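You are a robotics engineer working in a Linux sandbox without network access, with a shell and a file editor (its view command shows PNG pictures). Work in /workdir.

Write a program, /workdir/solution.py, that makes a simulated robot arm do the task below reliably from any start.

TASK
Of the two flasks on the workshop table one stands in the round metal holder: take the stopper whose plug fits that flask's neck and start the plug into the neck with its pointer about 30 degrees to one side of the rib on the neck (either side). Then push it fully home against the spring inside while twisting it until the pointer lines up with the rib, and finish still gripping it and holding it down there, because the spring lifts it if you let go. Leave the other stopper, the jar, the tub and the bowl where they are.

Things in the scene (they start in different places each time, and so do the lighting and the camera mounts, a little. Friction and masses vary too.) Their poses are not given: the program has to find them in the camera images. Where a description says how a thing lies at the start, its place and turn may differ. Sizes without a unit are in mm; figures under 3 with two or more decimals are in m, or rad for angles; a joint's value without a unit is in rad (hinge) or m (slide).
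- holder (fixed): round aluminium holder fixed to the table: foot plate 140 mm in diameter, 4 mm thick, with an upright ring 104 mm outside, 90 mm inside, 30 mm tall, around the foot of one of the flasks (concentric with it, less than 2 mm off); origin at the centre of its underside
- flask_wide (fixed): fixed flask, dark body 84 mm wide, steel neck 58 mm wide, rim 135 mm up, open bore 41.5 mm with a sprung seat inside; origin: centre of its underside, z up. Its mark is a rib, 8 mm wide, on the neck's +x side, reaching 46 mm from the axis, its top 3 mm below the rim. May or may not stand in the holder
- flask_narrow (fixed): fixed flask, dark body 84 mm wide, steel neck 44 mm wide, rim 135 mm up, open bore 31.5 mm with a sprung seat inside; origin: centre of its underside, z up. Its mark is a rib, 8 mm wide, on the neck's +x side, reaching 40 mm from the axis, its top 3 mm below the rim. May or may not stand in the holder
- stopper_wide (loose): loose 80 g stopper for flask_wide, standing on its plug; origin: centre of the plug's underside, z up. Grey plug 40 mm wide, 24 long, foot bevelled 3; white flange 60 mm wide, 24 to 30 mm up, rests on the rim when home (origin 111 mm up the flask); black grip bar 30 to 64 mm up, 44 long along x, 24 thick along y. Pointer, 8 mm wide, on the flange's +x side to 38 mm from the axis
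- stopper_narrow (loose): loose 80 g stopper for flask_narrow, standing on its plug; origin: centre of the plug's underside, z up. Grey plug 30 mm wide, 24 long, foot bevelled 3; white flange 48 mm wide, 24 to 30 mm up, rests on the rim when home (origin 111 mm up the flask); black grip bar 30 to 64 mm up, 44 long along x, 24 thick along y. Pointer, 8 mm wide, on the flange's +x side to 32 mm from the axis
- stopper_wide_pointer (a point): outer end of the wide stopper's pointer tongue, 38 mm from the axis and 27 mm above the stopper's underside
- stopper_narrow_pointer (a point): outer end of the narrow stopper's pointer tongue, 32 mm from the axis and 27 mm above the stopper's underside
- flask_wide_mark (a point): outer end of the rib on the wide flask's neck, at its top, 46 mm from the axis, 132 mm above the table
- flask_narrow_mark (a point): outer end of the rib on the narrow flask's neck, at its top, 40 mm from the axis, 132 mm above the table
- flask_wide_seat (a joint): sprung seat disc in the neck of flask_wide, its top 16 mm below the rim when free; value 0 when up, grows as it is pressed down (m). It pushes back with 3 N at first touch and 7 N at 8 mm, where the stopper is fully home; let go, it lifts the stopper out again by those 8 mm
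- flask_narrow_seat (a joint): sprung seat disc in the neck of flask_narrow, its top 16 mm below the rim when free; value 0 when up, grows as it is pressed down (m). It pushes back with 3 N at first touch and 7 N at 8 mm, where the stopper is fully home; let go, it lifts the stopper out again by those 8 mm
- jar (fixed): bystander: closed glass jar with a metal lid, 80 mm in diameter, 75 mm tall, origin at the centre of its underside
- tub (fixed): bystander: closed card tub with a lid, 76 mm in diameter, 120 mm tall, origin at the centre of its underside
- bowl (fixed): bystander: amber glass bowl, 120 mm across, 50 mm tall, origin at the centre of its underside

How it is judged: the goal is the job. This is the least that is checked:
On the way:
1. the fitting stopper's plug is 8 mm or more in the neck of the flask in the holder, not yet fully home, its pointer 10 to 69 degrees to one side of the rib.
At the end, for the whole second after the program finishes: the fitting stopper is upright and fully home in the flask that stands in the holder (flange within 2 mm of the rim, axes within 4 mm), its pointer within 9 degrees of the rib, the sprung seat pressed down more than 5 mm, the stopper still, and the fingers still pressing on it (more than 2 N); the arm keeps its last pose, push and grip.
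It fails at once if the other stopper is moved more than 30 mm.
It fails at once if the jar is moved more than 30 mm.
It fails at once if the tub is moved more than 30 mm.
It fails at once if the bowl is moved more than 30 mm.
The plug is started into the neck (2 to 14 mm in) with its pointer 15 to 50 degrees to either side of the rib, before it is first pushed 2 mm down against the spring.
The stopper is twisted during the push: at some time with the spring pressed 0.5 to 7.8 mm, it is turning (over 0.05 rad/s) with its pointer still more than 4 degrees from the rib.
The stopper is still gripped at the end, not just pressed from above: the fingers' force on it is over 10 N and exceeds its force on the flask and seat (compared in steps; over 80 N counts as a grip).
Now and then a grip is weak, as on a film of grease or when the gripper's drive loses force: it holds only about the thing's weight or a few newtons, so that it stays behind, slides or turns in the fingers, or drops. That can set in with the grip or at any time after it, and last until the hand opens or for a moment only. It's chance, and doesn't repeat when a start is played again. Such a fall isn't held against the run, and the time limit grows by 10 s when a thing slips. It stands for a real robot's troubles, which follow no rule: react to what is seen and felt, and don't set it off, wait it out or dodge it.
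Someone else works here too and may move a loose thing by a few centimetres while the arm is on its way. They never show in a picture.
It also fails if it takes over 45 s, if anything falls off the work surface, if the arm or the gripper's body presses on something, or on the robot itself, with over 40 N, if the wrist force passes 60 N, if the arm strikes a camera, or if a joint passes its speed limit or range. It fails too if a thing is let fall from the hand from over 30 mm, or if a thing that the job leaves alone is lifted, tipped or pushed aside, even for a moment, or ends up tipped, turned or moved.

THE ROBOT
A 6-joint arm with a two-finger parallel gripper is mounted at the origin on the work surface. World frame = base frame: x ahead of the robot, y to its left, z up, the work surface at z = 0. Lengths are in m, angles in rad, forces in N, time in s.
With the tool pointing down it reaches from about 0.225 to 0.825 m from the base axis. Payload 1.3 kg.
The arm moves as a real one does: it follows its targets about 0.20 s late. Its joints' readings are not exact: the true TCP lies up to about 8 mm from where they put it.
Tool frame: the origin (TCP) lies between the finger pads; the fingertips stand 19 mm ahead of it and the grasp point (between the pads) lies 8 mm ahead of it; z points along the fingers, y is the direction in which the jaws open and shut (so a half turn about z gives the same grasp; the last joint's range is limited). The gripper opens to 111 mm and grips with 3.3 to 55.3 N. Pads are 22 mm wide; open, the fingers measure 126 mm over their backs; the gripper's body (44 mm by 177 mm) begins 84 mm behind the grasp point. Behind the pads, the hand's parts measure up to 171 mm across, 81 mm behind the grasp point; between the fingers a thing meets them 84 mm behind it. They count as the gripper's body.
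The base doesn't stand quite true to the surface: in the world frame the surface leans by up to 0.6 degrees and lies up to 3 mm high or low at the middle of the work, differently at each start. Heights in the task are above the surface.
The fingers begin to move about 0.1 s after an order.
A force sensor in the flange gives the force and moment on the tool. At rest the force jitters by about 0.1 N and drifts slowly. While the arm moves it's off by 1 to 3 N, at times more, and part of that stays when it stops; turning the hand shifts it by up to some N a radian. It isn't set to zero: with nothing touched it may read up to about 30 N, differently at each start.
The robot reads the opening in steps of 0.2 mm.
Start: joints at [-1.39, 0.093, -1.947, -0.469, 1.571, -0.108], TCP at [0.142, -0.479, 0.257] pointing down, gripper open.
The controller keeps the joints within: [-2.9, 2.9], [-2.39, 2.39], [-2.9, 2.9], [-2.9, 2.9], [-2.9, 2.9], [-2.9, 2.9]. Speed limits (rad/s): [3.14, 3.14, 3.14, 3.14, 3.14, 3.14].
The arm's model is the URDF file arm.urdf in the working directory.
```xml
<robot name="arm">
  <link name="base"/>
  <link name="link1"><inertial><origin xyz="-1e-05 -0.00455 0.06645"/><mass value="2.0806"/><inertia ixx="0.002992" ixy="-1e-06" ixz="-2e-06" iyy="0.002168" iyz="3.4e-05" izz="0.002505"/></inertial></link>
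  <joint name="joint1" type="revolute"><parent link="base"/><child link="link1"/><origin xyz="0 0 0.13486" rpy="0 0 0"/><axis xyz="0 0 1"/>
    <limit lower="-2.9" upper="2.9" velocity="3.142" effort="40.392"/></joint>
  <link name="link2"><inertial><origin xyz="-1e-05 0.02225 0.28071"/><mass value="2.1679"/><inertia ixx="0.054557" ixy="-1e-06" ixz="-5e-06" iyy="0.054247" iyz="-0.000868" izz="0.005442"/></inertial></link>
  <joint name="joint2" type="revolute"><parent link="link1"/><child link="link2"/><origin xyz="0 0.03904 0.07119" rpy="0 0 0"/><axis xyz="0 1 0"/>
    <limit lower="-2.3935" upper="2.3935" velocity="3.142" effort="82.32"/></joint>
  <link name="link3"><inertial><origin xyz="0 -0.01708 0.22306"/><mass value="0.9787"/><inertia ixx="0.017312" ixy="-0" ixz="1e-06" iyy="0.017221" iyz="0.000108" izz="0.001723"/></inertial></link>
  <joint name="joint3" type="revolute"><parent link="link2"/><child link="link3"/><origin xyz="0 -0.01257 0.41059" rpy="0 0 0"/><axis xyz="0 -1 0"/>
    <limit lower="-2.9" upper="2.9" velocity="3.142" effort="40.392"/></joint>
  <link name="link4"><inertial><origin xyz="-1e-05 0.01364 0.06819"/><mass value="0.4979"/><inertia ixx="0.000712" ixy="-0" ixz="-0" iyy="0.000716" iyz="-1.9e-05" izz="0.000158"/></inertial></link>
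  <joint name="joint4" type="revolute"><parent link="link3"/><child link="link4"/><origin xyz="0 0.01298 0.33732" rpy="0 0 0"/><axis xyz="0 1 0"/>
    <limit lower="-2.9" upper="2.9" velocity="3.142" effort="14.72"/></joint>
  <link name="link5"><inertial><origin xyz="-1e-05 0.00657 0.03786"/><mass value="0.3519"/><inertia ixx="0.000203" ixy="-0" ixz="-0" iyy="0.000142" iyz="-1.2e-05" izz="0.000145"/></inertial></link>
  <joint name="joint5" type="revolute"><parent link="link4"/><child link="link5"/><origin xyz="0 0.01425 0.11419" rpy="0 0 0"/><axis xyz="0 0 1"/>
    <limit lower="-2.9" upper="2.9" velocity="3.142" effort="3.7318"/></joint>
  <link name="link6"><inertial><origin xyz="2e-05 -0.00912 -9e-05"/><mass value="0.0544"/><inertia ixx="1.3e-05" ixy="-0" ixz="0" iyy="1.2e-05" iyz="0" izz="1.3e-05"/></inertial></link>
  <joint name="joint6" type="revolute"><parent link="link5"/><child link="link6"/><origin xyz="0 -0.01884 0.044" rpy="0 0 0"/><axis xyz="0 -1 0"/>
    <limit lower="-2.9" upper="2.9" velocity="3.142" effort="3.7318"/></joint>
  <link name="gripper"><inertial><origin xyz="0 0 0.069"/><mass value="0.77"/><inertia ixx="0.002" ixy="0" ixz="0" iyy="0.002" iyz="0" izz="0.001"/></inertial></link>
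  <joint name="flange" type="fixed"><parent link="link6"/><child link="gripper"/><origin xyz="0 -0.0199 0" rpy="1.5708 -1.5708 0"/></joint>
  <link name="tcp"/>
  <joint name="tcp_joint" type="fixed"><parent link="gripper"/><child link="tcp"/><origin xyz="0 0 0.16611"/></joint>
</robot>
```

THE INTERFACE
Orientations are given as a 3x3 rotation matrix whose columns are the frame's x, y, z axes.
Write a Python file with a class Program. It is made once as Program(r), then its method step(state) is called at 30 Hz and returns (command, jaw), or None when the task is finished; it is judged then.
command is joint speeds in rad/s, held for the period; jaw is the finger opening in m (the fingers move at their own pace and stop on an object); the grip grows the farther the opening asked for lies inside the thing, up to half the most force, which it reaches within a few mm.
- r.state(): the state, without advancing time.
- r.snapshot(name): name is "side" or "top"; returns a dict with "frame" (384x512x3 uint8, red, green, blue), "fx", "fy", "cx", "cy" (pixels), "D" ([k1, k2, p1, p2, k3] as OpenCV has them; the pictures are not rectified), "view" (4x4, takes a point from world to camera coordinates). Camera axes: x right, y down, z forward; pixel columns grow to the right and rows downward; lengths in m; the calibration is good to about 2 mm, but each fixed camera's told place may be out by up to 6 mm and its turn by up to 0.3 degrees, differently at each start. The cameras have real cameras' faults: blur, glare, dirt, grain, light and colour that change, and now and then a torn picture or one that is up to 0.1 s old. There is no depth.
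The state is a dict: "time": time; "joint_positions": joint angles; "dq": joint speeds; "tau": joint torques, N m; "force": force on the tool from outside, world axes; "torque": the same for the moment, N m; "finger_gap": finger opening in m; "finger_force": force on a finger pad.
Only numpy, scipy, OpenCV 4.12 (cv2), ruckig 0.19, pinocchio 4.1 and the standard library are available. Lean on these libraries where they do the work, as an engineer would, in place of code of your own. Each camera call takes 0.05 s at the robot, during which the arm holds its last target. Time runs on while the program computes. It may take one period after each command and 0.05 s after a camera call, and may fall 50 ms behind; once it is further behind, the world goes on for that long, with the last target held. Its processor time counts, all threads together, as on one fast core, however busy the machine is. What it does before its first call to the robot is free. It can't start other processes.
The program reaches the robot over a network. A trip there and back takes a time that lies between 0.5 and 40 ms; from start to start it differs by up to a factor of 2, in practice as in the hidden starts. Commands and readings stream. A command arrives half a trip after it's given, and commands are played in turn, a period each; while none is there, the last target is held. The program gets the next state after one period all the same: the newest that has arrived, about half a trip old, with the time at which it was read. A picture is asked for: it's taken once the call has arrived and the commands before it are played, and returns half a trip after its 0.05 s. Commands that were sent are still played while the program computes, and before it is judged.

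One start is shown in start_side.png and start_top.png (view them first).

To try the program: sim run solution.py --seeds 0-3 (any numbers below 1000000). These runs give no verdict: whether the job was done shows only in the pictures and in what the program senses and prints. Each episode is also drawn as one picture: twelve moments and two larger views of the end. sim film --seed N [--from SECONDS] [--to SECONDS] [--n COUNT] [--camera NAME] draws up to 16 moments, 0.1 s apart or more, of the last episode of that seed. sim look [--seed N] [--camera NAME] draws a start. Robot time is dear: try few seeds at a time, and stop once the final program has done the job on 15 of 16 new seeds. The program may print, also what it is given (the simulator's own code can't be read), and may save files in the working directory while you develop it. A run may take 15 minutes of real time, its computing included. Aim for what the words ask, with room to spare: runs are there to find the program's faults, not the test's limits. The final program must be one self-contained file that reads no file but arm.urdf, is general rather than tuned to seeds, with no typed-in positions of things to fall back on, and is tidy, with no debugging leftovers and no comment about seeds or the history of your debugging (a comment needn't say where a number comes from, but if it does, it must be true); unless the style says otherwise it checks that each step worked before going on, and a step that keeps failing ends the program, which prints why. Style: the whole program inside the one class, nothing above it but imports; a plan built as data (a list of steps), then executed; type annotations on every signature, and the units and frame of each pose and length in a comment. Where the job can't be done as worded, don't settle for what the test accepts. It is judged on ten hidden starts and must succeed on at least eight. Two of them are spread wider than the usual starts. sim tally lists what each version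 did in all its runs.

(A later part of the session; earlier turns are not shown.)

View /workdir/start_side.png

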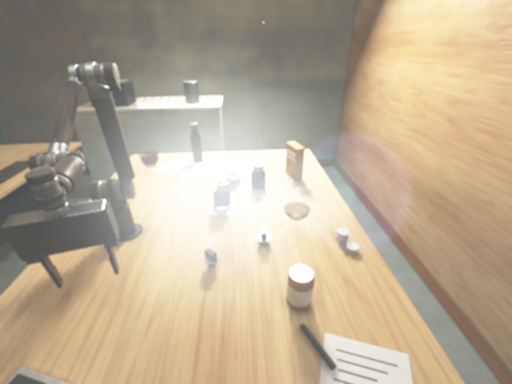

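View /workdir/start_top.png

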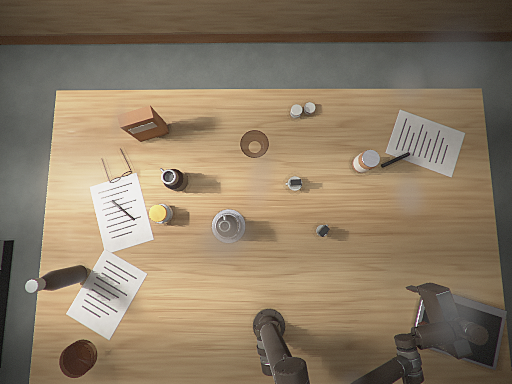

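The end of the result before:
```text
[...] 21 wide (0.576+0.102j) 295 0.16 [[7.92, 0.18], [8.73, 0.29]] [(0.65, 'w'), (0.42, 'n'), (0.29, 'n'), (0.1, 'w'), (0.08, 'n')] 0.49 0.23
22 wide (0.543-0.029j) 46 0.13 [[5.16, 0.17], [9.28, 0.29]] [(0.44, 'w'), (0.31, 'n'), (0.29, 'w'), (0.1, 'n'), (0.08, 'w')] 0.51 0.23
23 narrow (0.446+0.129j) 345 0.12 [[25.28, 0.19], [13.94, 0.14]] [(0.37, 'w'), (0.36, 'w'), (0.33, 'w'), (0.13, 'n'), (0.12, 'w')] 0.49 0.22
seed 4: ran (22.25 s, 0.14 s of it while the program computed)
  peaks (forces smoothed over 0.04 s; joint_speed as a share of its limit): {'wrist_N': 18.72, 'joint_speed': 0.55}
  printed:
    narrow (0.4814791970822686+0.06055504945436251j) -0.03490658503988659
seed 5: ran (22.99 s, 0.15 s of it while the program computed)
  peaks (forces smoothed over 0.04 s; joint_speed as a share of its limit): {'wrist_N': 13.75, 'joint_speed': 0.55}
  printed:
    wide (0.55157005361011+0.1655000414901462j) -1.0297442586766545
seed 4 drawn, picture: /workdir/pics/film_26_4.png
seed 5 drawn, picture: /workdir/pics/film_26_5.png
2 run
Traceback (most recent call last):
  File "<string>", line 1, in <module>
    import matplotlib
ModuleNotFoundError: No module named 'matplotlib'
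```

```bash
cd /workdir; cat > plot.py <<'E'
import numpy as np,cv2,sys
L=np.load(sys.argv[1]); 
if len(sys.argv)>3: L=L[(L[:,0]>float(sys.argv[3]))&(L[:,0]<float(sys.argv[4]))]
t=L[:,0]
e=L[:,5:9]-np.r_[np.repeat(L[:1,1:5],7,0),L[:-7,1:5]]; e[:,3]=np.degrees((e[:,3]+np.pi)%(2*np.pi)-np.pi)/1000
P=[('meas-delayed target mm/deg',(e*1000).clip(-6,6)),('z',L[:,[3,7]]*1000),('F',L[:,9:12]-L[0,9:12]),('T',L[:,12:15]-L[0,12:15]),('jaw gap ff',L[:,15:18]*[1000,1000,1])]
W,H=1900,250; im=np.full((H*len(P),W,3),255,np.uint8)
X=lambda x:(60+(x-t[0])/(t[-1]-t[0])*(W-70))
for k,(n,y) in enumerate(P):
    lo,hi=y.min(),y.max()+1e-9; Y=lambda v:k*H+H-15-(v-lo)/(hi-lo)*(H-35)
    for s in range(int(t[0])+1,int(t[-1])+1): cv2.line(im,(int(X(s)),k*H),(int(X(s)),k*H+H),(225,)*3); cv2.putText(im,str(s),(int(X(s)),k*H+H-2),0,.4,0)
    for v in np.linspace(lo,hi,7): cv2.line(im,(60,int(Y(v))),(W,int(Y(v))),(225,)*3); cv2.putText(im,'%.2f'%v,(0,int(Y(v))),0,.4,0)
    for j in range(y.shape[1]): cv2.polylines(im,[np.c_[X(t),Y(y[:,j])].astype(np.int32)],0,[(0,0,255),(0,160,0),(255,0,0),(0,0,0)][j],1,cv2.LINE_AA)
    cv2.putText(im,n,(70,k*H+15),0,.5,0)
cv2.imwrite(sys.argv[2],im)
E
python3 plot.py log_481.npy a.png; python3 plot.py log_551.npy b.png
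```

View /workdir/a.png

View /workdir/b.png

View /workdir/pics/film_26_4.png

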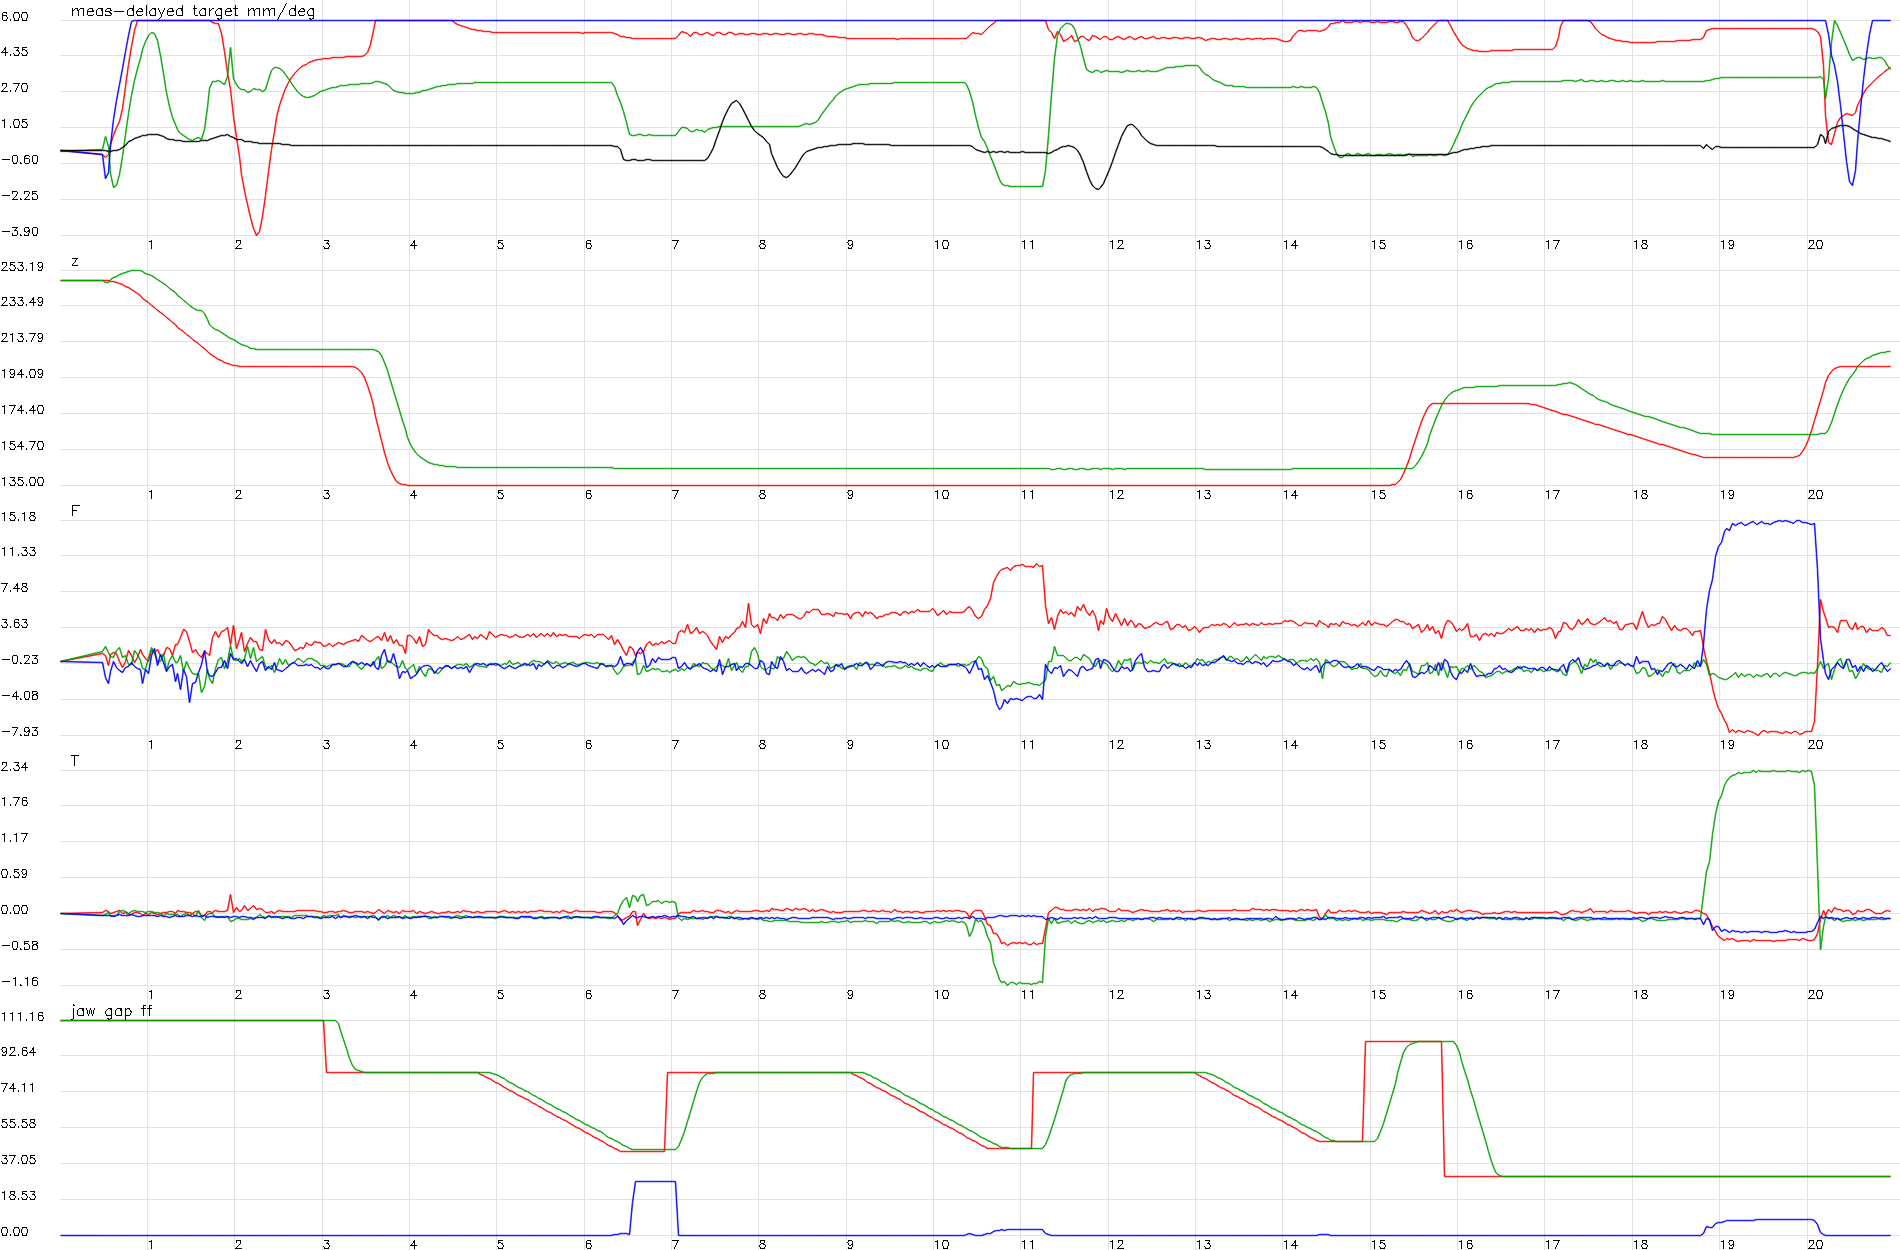

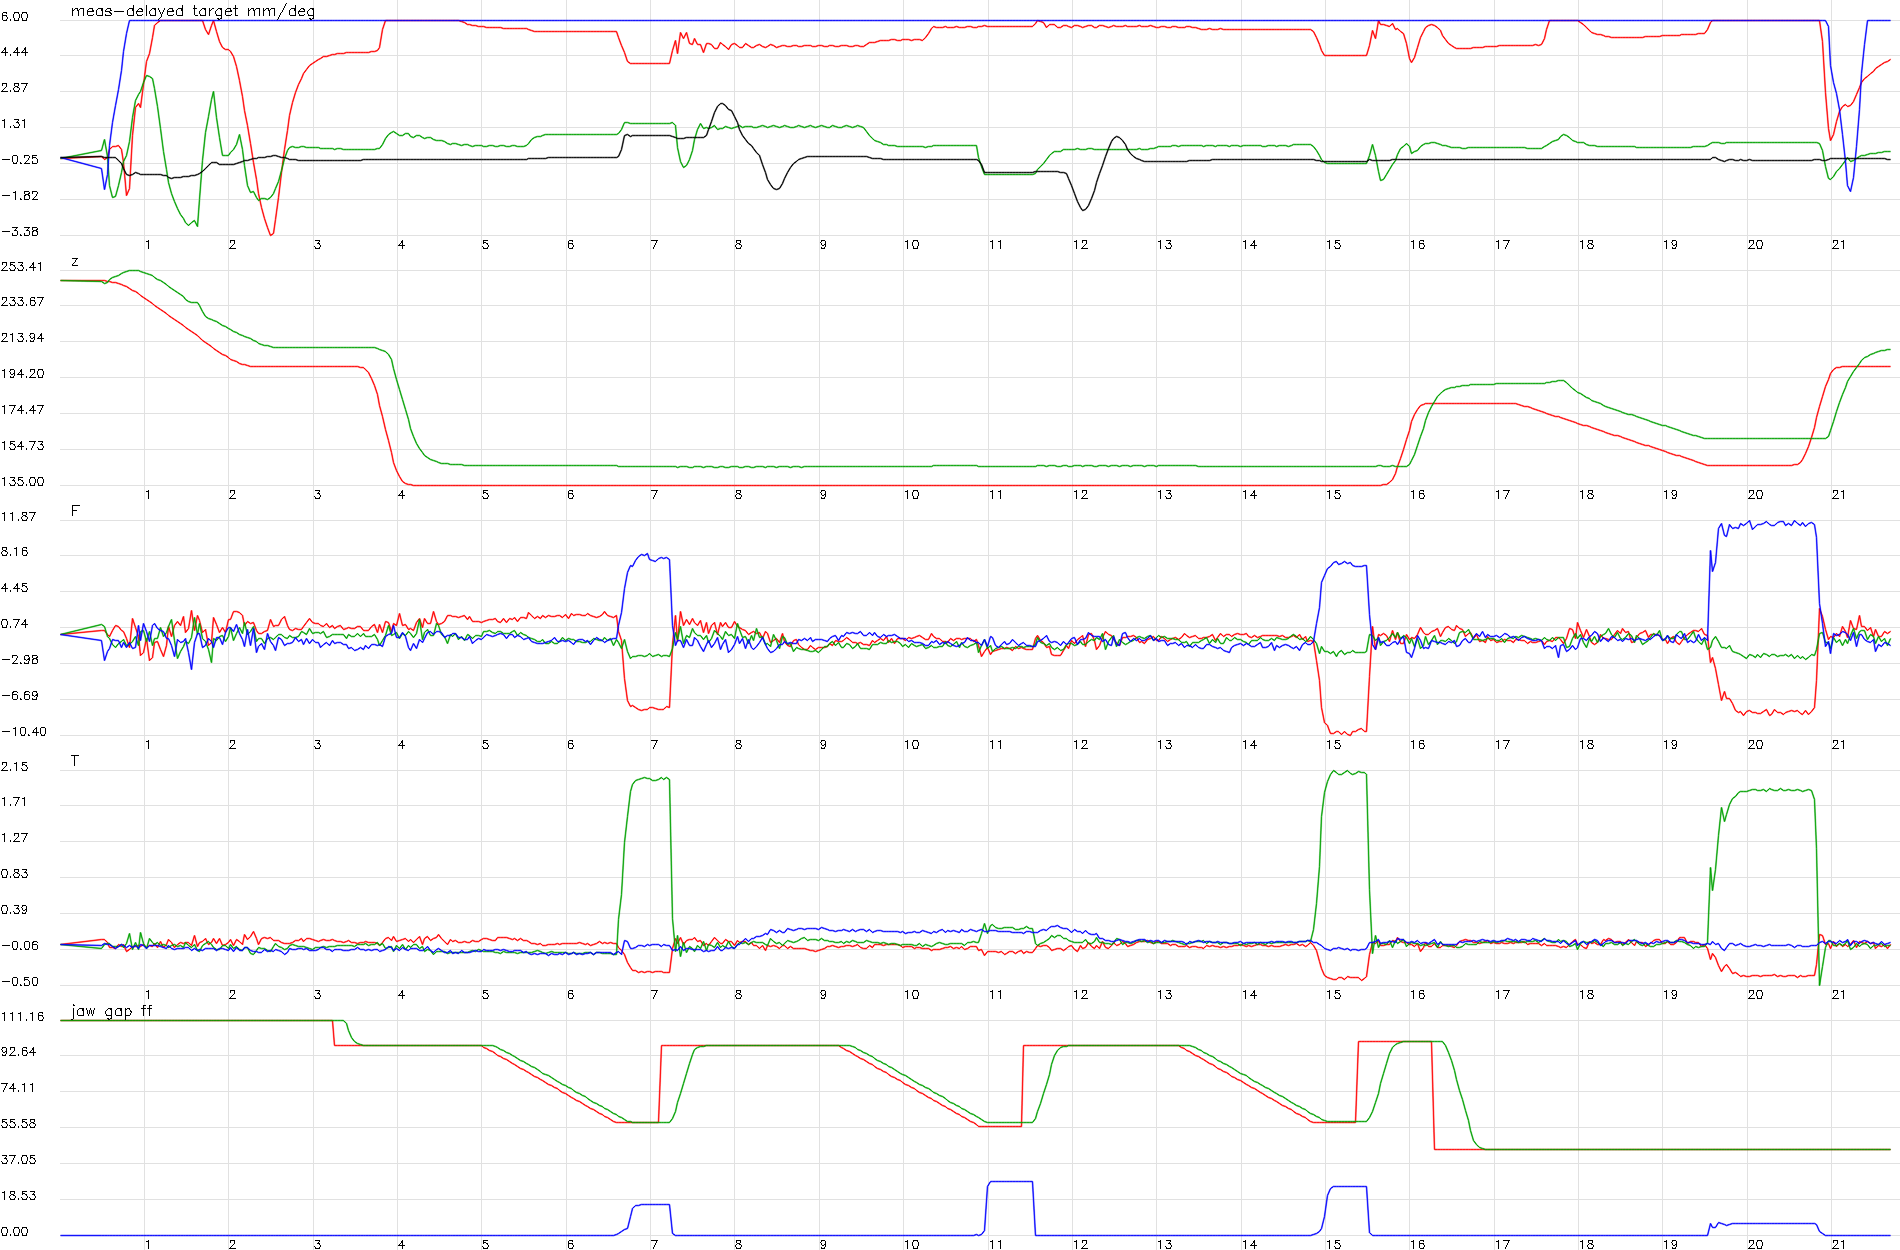

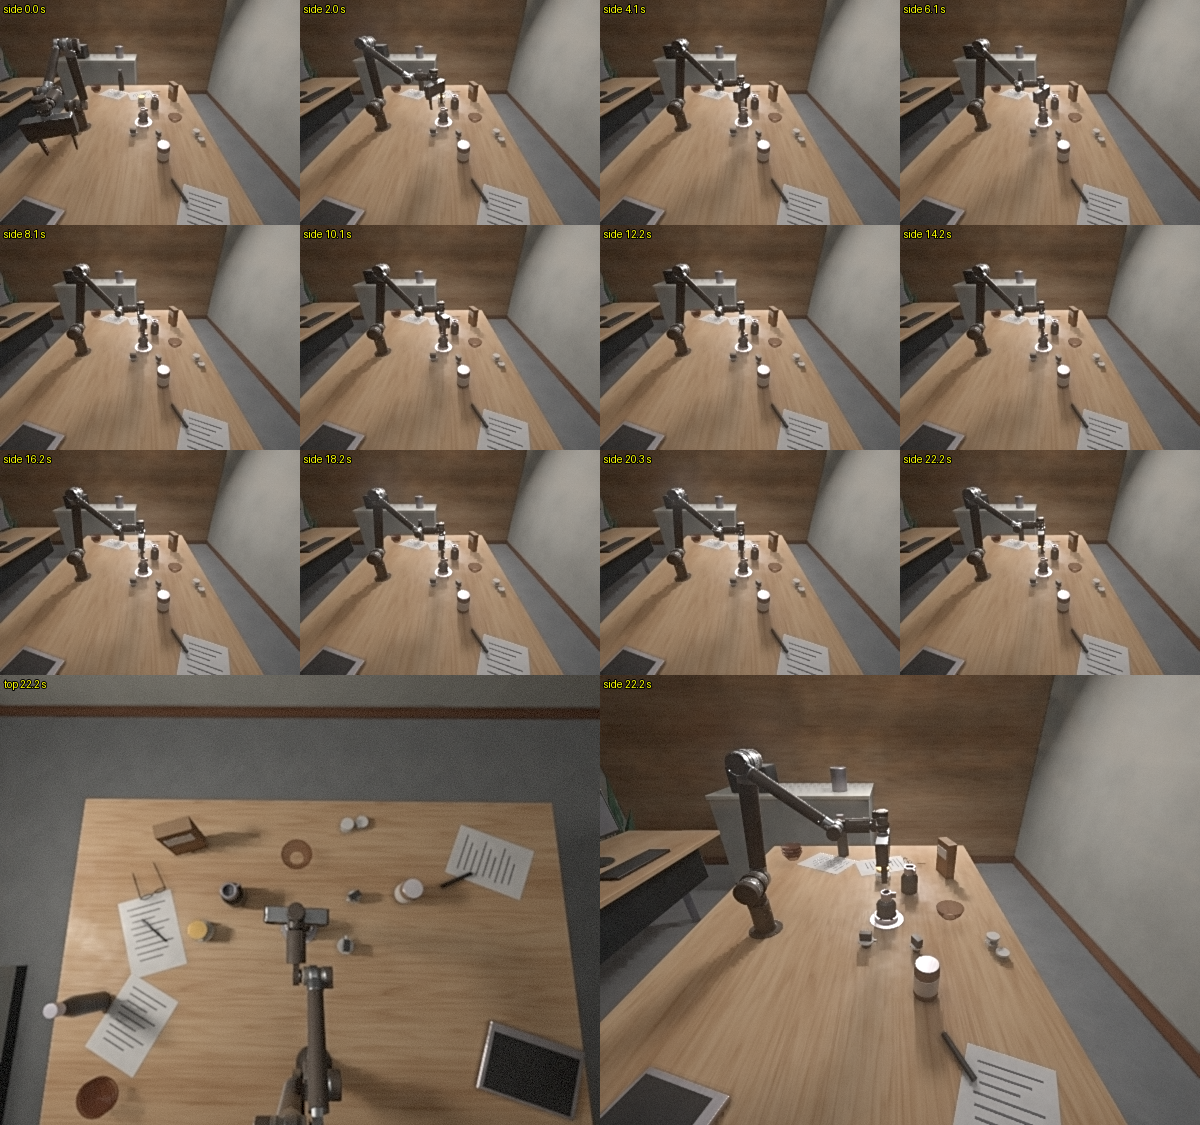

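```bash
cd /workdir; python3 -c "
import numpy as np
np.set_printoptions(precision=1,suppress=True,linewidth=200)
for f in ('481','551'):
    L=np.load(f'log_{f}.npy'); print((L[0,24:30]-[-1.39, 0.093, -1.947, -0.469, 1.571, -0.108])*1000)
    for i in list(range(7,len(L),12)): print('%.1f'%L[i,0],(L[i,24:30]-L[i-7,18:24])*1000,(L[i,5:8]-L[i-7,1:4])*1000,L[i,9:12]-L[0,9:12],L[i,16]*1000,round(L[i,17],1))
"; python3 -c "
import pickle,numpy as np
np.set_printoptions(precision=1,suppress=True)
for s in range(10): print((pickle.load(open(f'/workdir/data/s{s}.pkl','rb'))['st']['joint_positions']-[-1.39, 0.093, -1.947, -0.469, 1.571, -0.108])*1000)"
```

```text
[-3.2 10.9 -6.7  9.2 -5.9  0.4]
0.7 [ 2.3 -0.5  9.6  9.9 -0.1  1.8] [ 1.3 -1.1  3. ] [-0.1  1.4 -1. ] 110.942 0.0
1.1 [ 22.9 -19.   -4.1  -6.7   3.3   9.9] [9.6 5.4 7.6] [0.9 0.8 1.4] 110.942 0.0
1.5 [17.8  0.7 14.9 -9.8  4.5 10.4] [10.1  0.5  8. ] [ 2.2 -0.7 -4.4] 110.942 0.0
1.9 [ 7.3 -9.3  7.9 -4.7  5.2 -4.9] [4.5 3.  8. ] [ 3.3 -0.8  0. ] 110.942 0.0
2.3 [ -1.2 -27.6 -12.2  -5.7  16.5  -6.8] [-3.7  2.8  8.9] [ 1.3  0.3 -0.3] 110.942 0.0
2.7 [  3.9 -12.4   4.8  -8.9   4.7  -0.3] [3.5 2.9 9.5] [ 1.2 -0.2 -0.2] 110.942 0.0
3.1 [  3.9 -11.1   6.4  -9.3   4.4  -0. ] [4.2 2.8 9.6] [ 1.9 -0.5 -0.7] 110.942 0.0
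3.5 [  3.9 -11.    6.5  -9.7   5.4  -0. ] [4.4 3.1 9.7] [ 2.6 -0.4 -0.4] 84.201 0.0
3.9 [  3.9  -4.4  12.1 -18.2   3.1  -0. ] [ 8.9  2.7 10. ] [ 1.7 -0.6 -1.9] 83.98 0.0
4.3 [  3.9 -13.   10.9  -6.2   4.4  -0. ] [ 6.9  2.9 11.4] [ 2.8 -1.1 -1.3] 83.98 0.0
4.7 [  3.9 -11.3   6.9  -9.5   5.5  -0. ] [5.6 3.1 9.6] [ 2.8 -0.6 -1.2] 83.98 0.0
5.1 [  3.9 -11.1   6.5  -9.5   5.6  -0. ] [5.4 3.1 9.4] [ 2.8 -0.2 -0.8] 80.665 0.0
5.5 [  3.9 -11.1   6.5  -9.5   5.7  -0. ] [5.4 3.1 9.4] [ 2.8 -0.1 -0.4] 70.72 0.0
5.9 [  3.9 -11.1   6.5  -9.5   5.7   0.2] [5.4 3.1 9.4] [ 2.6 -0.2 -0.4] 60.554 0.0
6.3 [  3.9 -11.1   6.5  -9.5   5.6   0.2] [5.4 3.1 9.4] [ 2.3 -0.6 -0.4] 50.609 0.0
6.7 [ -0.1 -11.2   5.6  -8.9   3.3   7.6] [5.2 0.7 9. ] [ 1.  -0.4  1. ] 43.979000000000006 27.7
7.1 [  0.1 -11.    5.7  -9.4   3.4   8.4] [5.3 0.8 9. ] [ 3.1 -1.1 -0.8] 45.747 0.0
7.5 [  0.2 -11.    5.8  -9.4   4.3  -2.4] [5.3 1.  9.1] [ 1.7 -0.8 -0.9] 83.759 0.0
7.9 [  0.2 -11.    5.9  -9.4   4.6 -23.5] [5.3 1.1 9.1] [ 6.2 -0.6 -0.3] 83.98 0.0
8.3 [  0.2 -11.1   5.9  -9.4   4.6  21.2] [5.3 1.1 9.1] [ 4.6  0.3 -0.1] 83.98 0.0
8.7 [  0.6 -11.1   5.9  -9.5   5.3  -1.2] [5.3 1.4 9.1] [ 5.5 -0.2 -0.9] 83.98 0.0
9.1 [  3.6 -11.1   5.9  -9.5   5.6  -1.4] [5.1 3.  9.1] [ 5.2 -0.4 -0.5] 83.98 0.0
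9.5 [  3.8 -11.1   5.9  -9.5   5.6  -0.3] [5.1 3.1 9.1] [ 5.1 -0.6 -0.1] 77.35000000000001 0.0
9.9 [  3.8 -11.1   5.9  -9.5   5.8  -0.1] [5.1 3.1 9.1] [ 5.3 -0.8 -0.1] 67.405 0.0
10.3 [  3.8 -11.1   5.9  -9.5   5.8  -0.1] [5.1 3.1 9.1] [ 5.3 -0.5 -0.3] 57.239 0.0
10.7 [ -1.5 -10.6   6.4 -10.4   0.2  -0.3] [ 5.9 -0.6  9.2] [ 8.4 -1.7 -3.2] 47.294000000000004 1.9
11.1 [ -2.2  -9.7   6.7 -12.   -3.3  -0.7] [ 6.3 -1.7  9.2] [10.2 -2.3 -3.8] 44.863 2.7
11.5 [  5.  -10.2   5.7 -10.2  15.9   2.4] [5.  5.8 8.7] [ 5.1  0.6 -1.6] 75.14 0.0
11.9 [  5.6 -10.1   5.9 -10.4   4.2  37.4] [5.1 3.7 8.8] [3.3 0.1 0.3] 83.98 0.0
12.3 [  5.6 -10.2   5.9 -10.4   4.  -14.9] [5.1 3.6 8.8] [ 4.3 -1.  -0.8] 83.98 0.0
12.7 [  5.6 -10.2   5.9 -10.4   4.8   1.9] [5.1 3.8 8.8] [ 4.2 -0.2 -0.8] 83.98 0.0
13.1 [  4.9 -10.2   5.9 -10.1   5.5   1.1] [5.1 3.6 8.8] [ 3.5  0.2 -0.5] 83.98 0.0
13.5 [  3.5 -10.2   5.9  -9.6   5.6   0.2] [5.1 2.9 8.7] [ 3.8  0.3 -0.2] 75.582 0.0
13.9 [  3.5 -10.2   5.9  -9.6   5.6   0.1] [5.1 2.9 8.7] [4.  0.5 0.1] 65.637 0.0
14.3 [  3.5 -10.2   7.   -9.1   5.6   0.1] [5.5 2.9 9.1] [ 4.1 -0.1 -0.6] 55.692 0.0
14.7 [ -3.1 -10.2   7.   -9.2   5.4   1.1] [ 6.  -0.3  9.1] [ 4.2 -0.  -0.5] 48.178 0.0
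15.1 [ -2.9 -10.2   7.   -9.1   5.6   1.1] [ 5.9 -0.2  9.1] [ 4.  -1.5 -0.6] 49.946000000000005 0.0
15.5 [ -3.  -12.    8.   -2.7   5.5   0.7] [ 5.2 -0.3  9.3] [ 3.5 -1.1 -1.6] 99.229 0.0
15.9 [ -2.9  -4.6   3.1 -21.6   5.4   0.5] [ 6.  -0.2  6.9] [ 4.4 -1.7 -0. ] 99.89200000000001 0.0
16.3 [  2.9 -10.5   6.   -9.8   5.8   0.2] [4.6 2.7 9.1] [ 2.9 -1.2 -1.6] 53.924 0.0
16.7 [  3.9 -11.    6.5  -9.4   5.8  -0.1] [4.6 3.2 9.5] [ 3.7 -0.8 -0.6] 30.056 0.0
17.1 [  3.9 -12.    7.3  -7.7   5.8  -0.1] [ 4.6  3.2 10.1] [ 3.4 -0.8 -0.8] 30.056 0.0
17.5 [  3.9 -14.1   9.7  -8.9   5.7  -0.1] [ 6.1  3.2 12.3] [ 4.6 -0.5 -0.8] 30.056 0.0
17.9 [  4.  -10.9   6.7  -9.8   5.8  -0.1] [5.  3.2 9.6] [ 3.5 -0.2 -0.2] 30.056 0.0
18.3 [  3.9 -10.8   6.4  -9.9   5.8  -0.1] [5.  3.2 9.4] [ 4.  -0.9 -1.4] 30.056 0.0
18.7 [  3.9 -10.8   6.4  -9.9   5.8  -0.1] [5.1 3.2 9.3] [ 2.8 -0.7 -0.7] 30.056 0.0
19.1 [  6.8 -17.5   8.2  -7.2  -0.2   4.4] [ 5.6  3.3 12.9] [-6.7 -2.  14.3] 30.056 7.4
19.5 [  6.9 -17.5   7.6  -8.6  -0.4   4.6] [ 5.6  3.3 12.9] [-7.5 -1.7 15. ] 30.056 7.8
19.9 [  6.9 -17.5   7.6  -8.6  -0.4   4.6] [ 5.6  3.3 12.9] [-7.6 -1.6 15.2] 30.056 7.8
20.3 [  4.4  -8.4   1.7   2.4  13.8 -13.3] [0.3 5.  4.4] [ 3.7 -1.9 -0.9] 30.056 0.0
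20.7 [  6.4  -3.9   0.  -15.9   5.4  -5.6] [2.8 4.2 4.4] [ 3.1 -0.7 -0.5] 30.056 0.0
[ 1.6 10.9 -6.8  9.4 -1.3  0.4]
0.7 [ 0.8 -0.6  9.5 10.2 -0.6  2.9] [ 0.5 -1.2  3. ] [ 0.9 -1.  -0.6] 110.942 0.0
1.1 [ 14.9 -19.   -3.6  -6.4  -2.7  28.1] [5.3 3.4 7.8] [-2.3 -1.1  0.9] 110.942 0.0
1.5 [ 9.8  0.6 15.  -9.7 -2.3 24.1] [ 7.3 -2.8  8.1] [ 0.2 -0.7 -0.4] 110.942 0.0
1.9 [ 4.4 -6.6 10.1 -5.1  1.3  9.5] [5.1 0.9 8. ] [ 0.3 -0.2 -0.3] 110.942 0.0
2.3 [ -7.  -23.5  -6.1  -8.4  11.1  -5.9] [-0.2 -1.5 11.2] [1.2 0.8 0.6] 110.942 0.0
2.7 [ -1.7 -18.3  -3.1 -11.4   5.   -0.8] [ 1.2  0.3 11. ] [ 0.9 -0.4 -0.9] 110.942 0.0
3.1 [ -1.4 -11.5   5.9  -9.7   1.8   0.8] [ 4.3  0.4 10.7] [ 0.9  0.2 -1.3] 110.942 0.0
3.5 [ -1.4 -11.1   6.5  -9.6   1.3   0.8] [ 4.6  0.4 10.8] [ 0.6 -0.2 -1.6] 99.89200000000001 0.0
3.9 [ -1.5  -4.8   8.5 -23.1   1.1   0.2] [ 8.   1.  10.3] [1.2 1.  0. ] 97.903 0.0
4.3 [ -1.5 -16.8  17.    4.9   1.2   0.2] [ 7.4  0.9 15.8] [ 0.8 -0.5 -0.8] 97.903 0.0
4.7 [ -1.4 -11.6   7.7  -9.1   1.   -0.1] [ 6.   0.6 11.2] [1.9 0.1 0.1] 97.903 0.0
5.1 [ -1.4 -11.1   6.7  -9.6   1.   -0.1] [ 5.7  0.5 10.6] [ 1.5  0.4 -0. ] 97.903 0.0
5.5 [ -1.4 -11.1   6.6  -9.6   1.   -0.1] [ 5.6  0.5 10.6] [ 1.7 -0.  -0.5] 89.726 0.0
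5.9 [ -0.5 -11.1   6.6  -9.6   1.   -0.1] [ 5.5  1.  10.6] [ 2.  -0.9 -0.7] 79.56 0.0
6.3 [ -0.5 -11.1   6.6  -9.6   1.   -0.1] [ 5.5  1.  10.6] [ 2.  -0.8 -1. ] 69.615 0.0
6.7 [  0.1 -11.9   5.5  -7.9   2.6 -16.8] [ 4.6  1.5 10.3] [-4.6 -0.5  4.8] 59.67 3.0
7.1 [  0.5 -12.6   4.7  -7.2   1.8 -16.2] [ 4.1  1.5 10.3] [-7.7 -2.1  7.9] 58.344 15.6
7.5 [  0.1 -10.7   5.   -9.7  -3.6 -15.1] [4.9 0.3 9.8] [ 1.7  0.6 -1.1] 93.262 0.0
7.9 [  0.2 -10.7   5.3 -10.    1.2 -39.4] [4.9 1.4 9.9] [ 1.3  0.4 -0.5] 97.903 0.0
8.3 [  0.2 -10.9   5.3 -10.1   1.3  -1.2] [ 4.9  1.4 10.1] [ 0.2 -0.4 -0.8] 97.903 0.0
8.7 [  0.1 -10.9   5.3 -10.    1.3   4.8] [ 4.9  1.3 10. ] [-0.6 -1.8 -0.9] 97.903 0.0
9.1 [  0.1 -10.8   5.2  -9.9   1.3  -0.9] [4.8 1.3 9.9] [-1.2 -1.2 -0.7] 97.903 0.0
9.5 [  0.2 -10.8   5.2 -10.    1.3  -0.9] [ 4.9  1.3 10. ] [-0.8 -1.4  0.3] 95.47200000000001 0.0
9.9 [ -1.4 -10.9   5.3 -10.    1.3  -0.3] [ 5.1  0.5 10. ] [-0.9 -0.8  0. ] 85.527 0.0
10.3 [ -1.4 -10.8   5.9 -10.    1.1  -0. ] [ 5.4  0.5 10.2] [-0.5 -1.3 -1.2] 75.582 0.0
10.7 [ -1.4 -10.8   6.5 -10.    1.1   0. ] [ 5.7  0.5 10.5] [-0.5 -0.9 -0.9] 65.416 0.0
11.1 [ -1.4 -10.9   6.3  -9.4  -5.1  10. ] [ 5.7 -0.7 10.3] [-1.6 -1.4 -1.2] 58.123 27.7
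11.5 [ -1.4 -10.9   6.3  -9.5  -5.   10. ] [ 5.7 -0.7 10.3] [-1.5 -1.2 -1.1] 58.123 27.7
11.9 [ -1.4 -10.9   6.6 -10.1   0.1   9.7] [ 5.8  0.3 10.6] [-1.6 -1.6 -0.7] 97.46100000000001 0.0
12.3 [ -1.4 -10.8   6.5  -9.9   0.2  17.4] [ 5.7  0.3 10.4] [-1.5 -0.3 -0.2] 97.903 0.0
12.7 [ -1.4 -10.8   6.5  -9.9   0.2  -4.6] [ 5.7  0.4 10.5] [-0.2 -0.8 -0.7] 97.903 0.0
13.1 [ -1.4 -10.9   6.6 -10.    0.8   1.5] [ 5.7  0.5 10.5] [-0.4 -0.1 -0.7] 97.903 0.0
13.5 [ -1.4 -10.9   6.6  -9.6   1.1   0.7] [ 5.6  0.5 10.4] [-0.4 -0.8 -1.4] 96.135 0.0
13.9 [ -1.4 -10.9   6.6  -9.5   1.1   0.1] [ 5.6  0.5 10.4] [-0.2 -0.6 -1.3] 86.411 0.0
14.3 [ -1.4 -10.8   6.5  -9.5   1.1   0.1] [ 5.6  0.5 10.4] [-0.1 -0.6 -1.4] 76.245 0.0
14.7 [ -1.4 -10.8   6.5  -9.5   1.4   0.1] [ 5.6  0.6 10.4] [ 0.  -0.5 -1.6] 66.3 0.0
15.1 [ -1.  -12.1   5.7  -4.6  -2.7   2.3] [ 4.4 -0.2 10. ] [-10.2  -1.7   7.5] 58.565 24.8
15.5 [ -1.  -12.1   5.7  -4.6  -2.7   2.3] [ 4.4 -0.2 10. ] [-10.   -1.7   7.2] 58.565 25.1
15.9 [ -1.5 -10.9   7.3  -7.2   0.8   0.2] [ 5.5  0.4 10.4] [-0.9 -0.4 -0.6] 99.67099999999999 0.0
16.3 [ -1.4  -4.3   4.9 -17.6   1.5  -0.1] [5.8 0.7 7.4] [ 0.4 -0.1 -0.7] 99.89200000000001 0.0
16.7 [ -1.4 -10.1   6.  -10.    1.5  -0. ] [ 4.8  0.4 10. ] [ 0.1  0.6 -0.8] 59.228 0.0
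17.1 [ -1.4 -11.    6.5  -9.6   1.5  -0. ] [ 4.9  0.4 10.7] [-0.7 -0.4 -0.2] 43.979000000000006 0.0
17.5 [ -1.4 -11.1   6.5  -9.6   1.2  -0. ] [ 4.9  0.4 10.7] [-0.8 -0.4 -0.6] 43.979000000000006 0.0
17.9 [ -1.4 -16.4  11.4  -9.    1.5  -0. ] [ 6.9  0.9 15.8] [ 0.6 -1.2 -1.6] 43.979000000000006 0.0
18.3 [ -1.4 -11.2   6.9  -9.8   1.2  -0. ] [ 5.3  0.5 11. ] [-0.4  0.  -0.3] 43.979000000000006 0.0
18.7 [ -1.4 -10.8   6.5 -10.    1.   -0. ] [ 5.2  0.4 10.6] [-0.4 -0.1 -0.5] 43.979000000000006 0.0
19.1 [ -1.4 -10.8   6.4 -10.    1.1  -0. ] [ 5.3  0.4 10.5] [-0.4 -0.4 -0.8] 43.979000000000006 0.0
19.5 [ -1.4 -10.8   6.4 -10.    1.1  -0. ] [ 5.4  0.5 10.5] [-0.  -0.4 -0.3] 43.979000000000006 0.0
19.9 [ -1.1 -16.7   8.5  -8.2   0.2   0.7] [ 6.2  0.6 14.5] [-8.1 -1.9 11. ] 43.979000000000006 5.9
20.3 [ -1.1 -16.7   8.3  -8.6   0.2   0.7] [ 6.2  0.6 14.5] [-8.3 -2.  11.3] 43.979000000000006 6.0
20.7 [ -1.1 -16.7   8.3  -8.6   0.2   0.7] [ 6.2  0.6 14.5] [-7.9 -2.6 11.2] 43.979000000000006 6.0
21.1 [ -1.6  -1.4  -0.8 -10.3   0.3  -0.8] [ 2.  -0.5  2.1] [-0.2 -0.5 -0. ] 43.979000000000006 0.0
21.5 [ -1.4  -7.3   3.  -12.1   1.2  -0.8] [3.8 0.2 7.5] [-0.2 -0.2 -0.5] 43.979000000000006 0.0
[ 1.3 11.8 -7.9 10.9 -1.9  0.4]
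[-3.9 -0.2 -7.1  9.4 -5.2  0.4]
[ 2.  11.4 -0.8 10.3  0.7  0.4]
[ 0.2 11.8 -7.9 10.9  5.5  0.4]
[-3.8 11.8 -7.9 10.7 -5.9  0.4]
[ 2.  11.8 -7.9 10.9 -1.7  0.4]
[-2.9 -0.2 -0.2  9.6 -5.1  0.4]
[ 4.6 11.8 -7.9 10.8  3.7  0.4]
[-2.3 11.8 -7.9 10.9 -5.1  0.4]
[-3.9 -0.2 -7.1  9.4 -4.   0.4]
```

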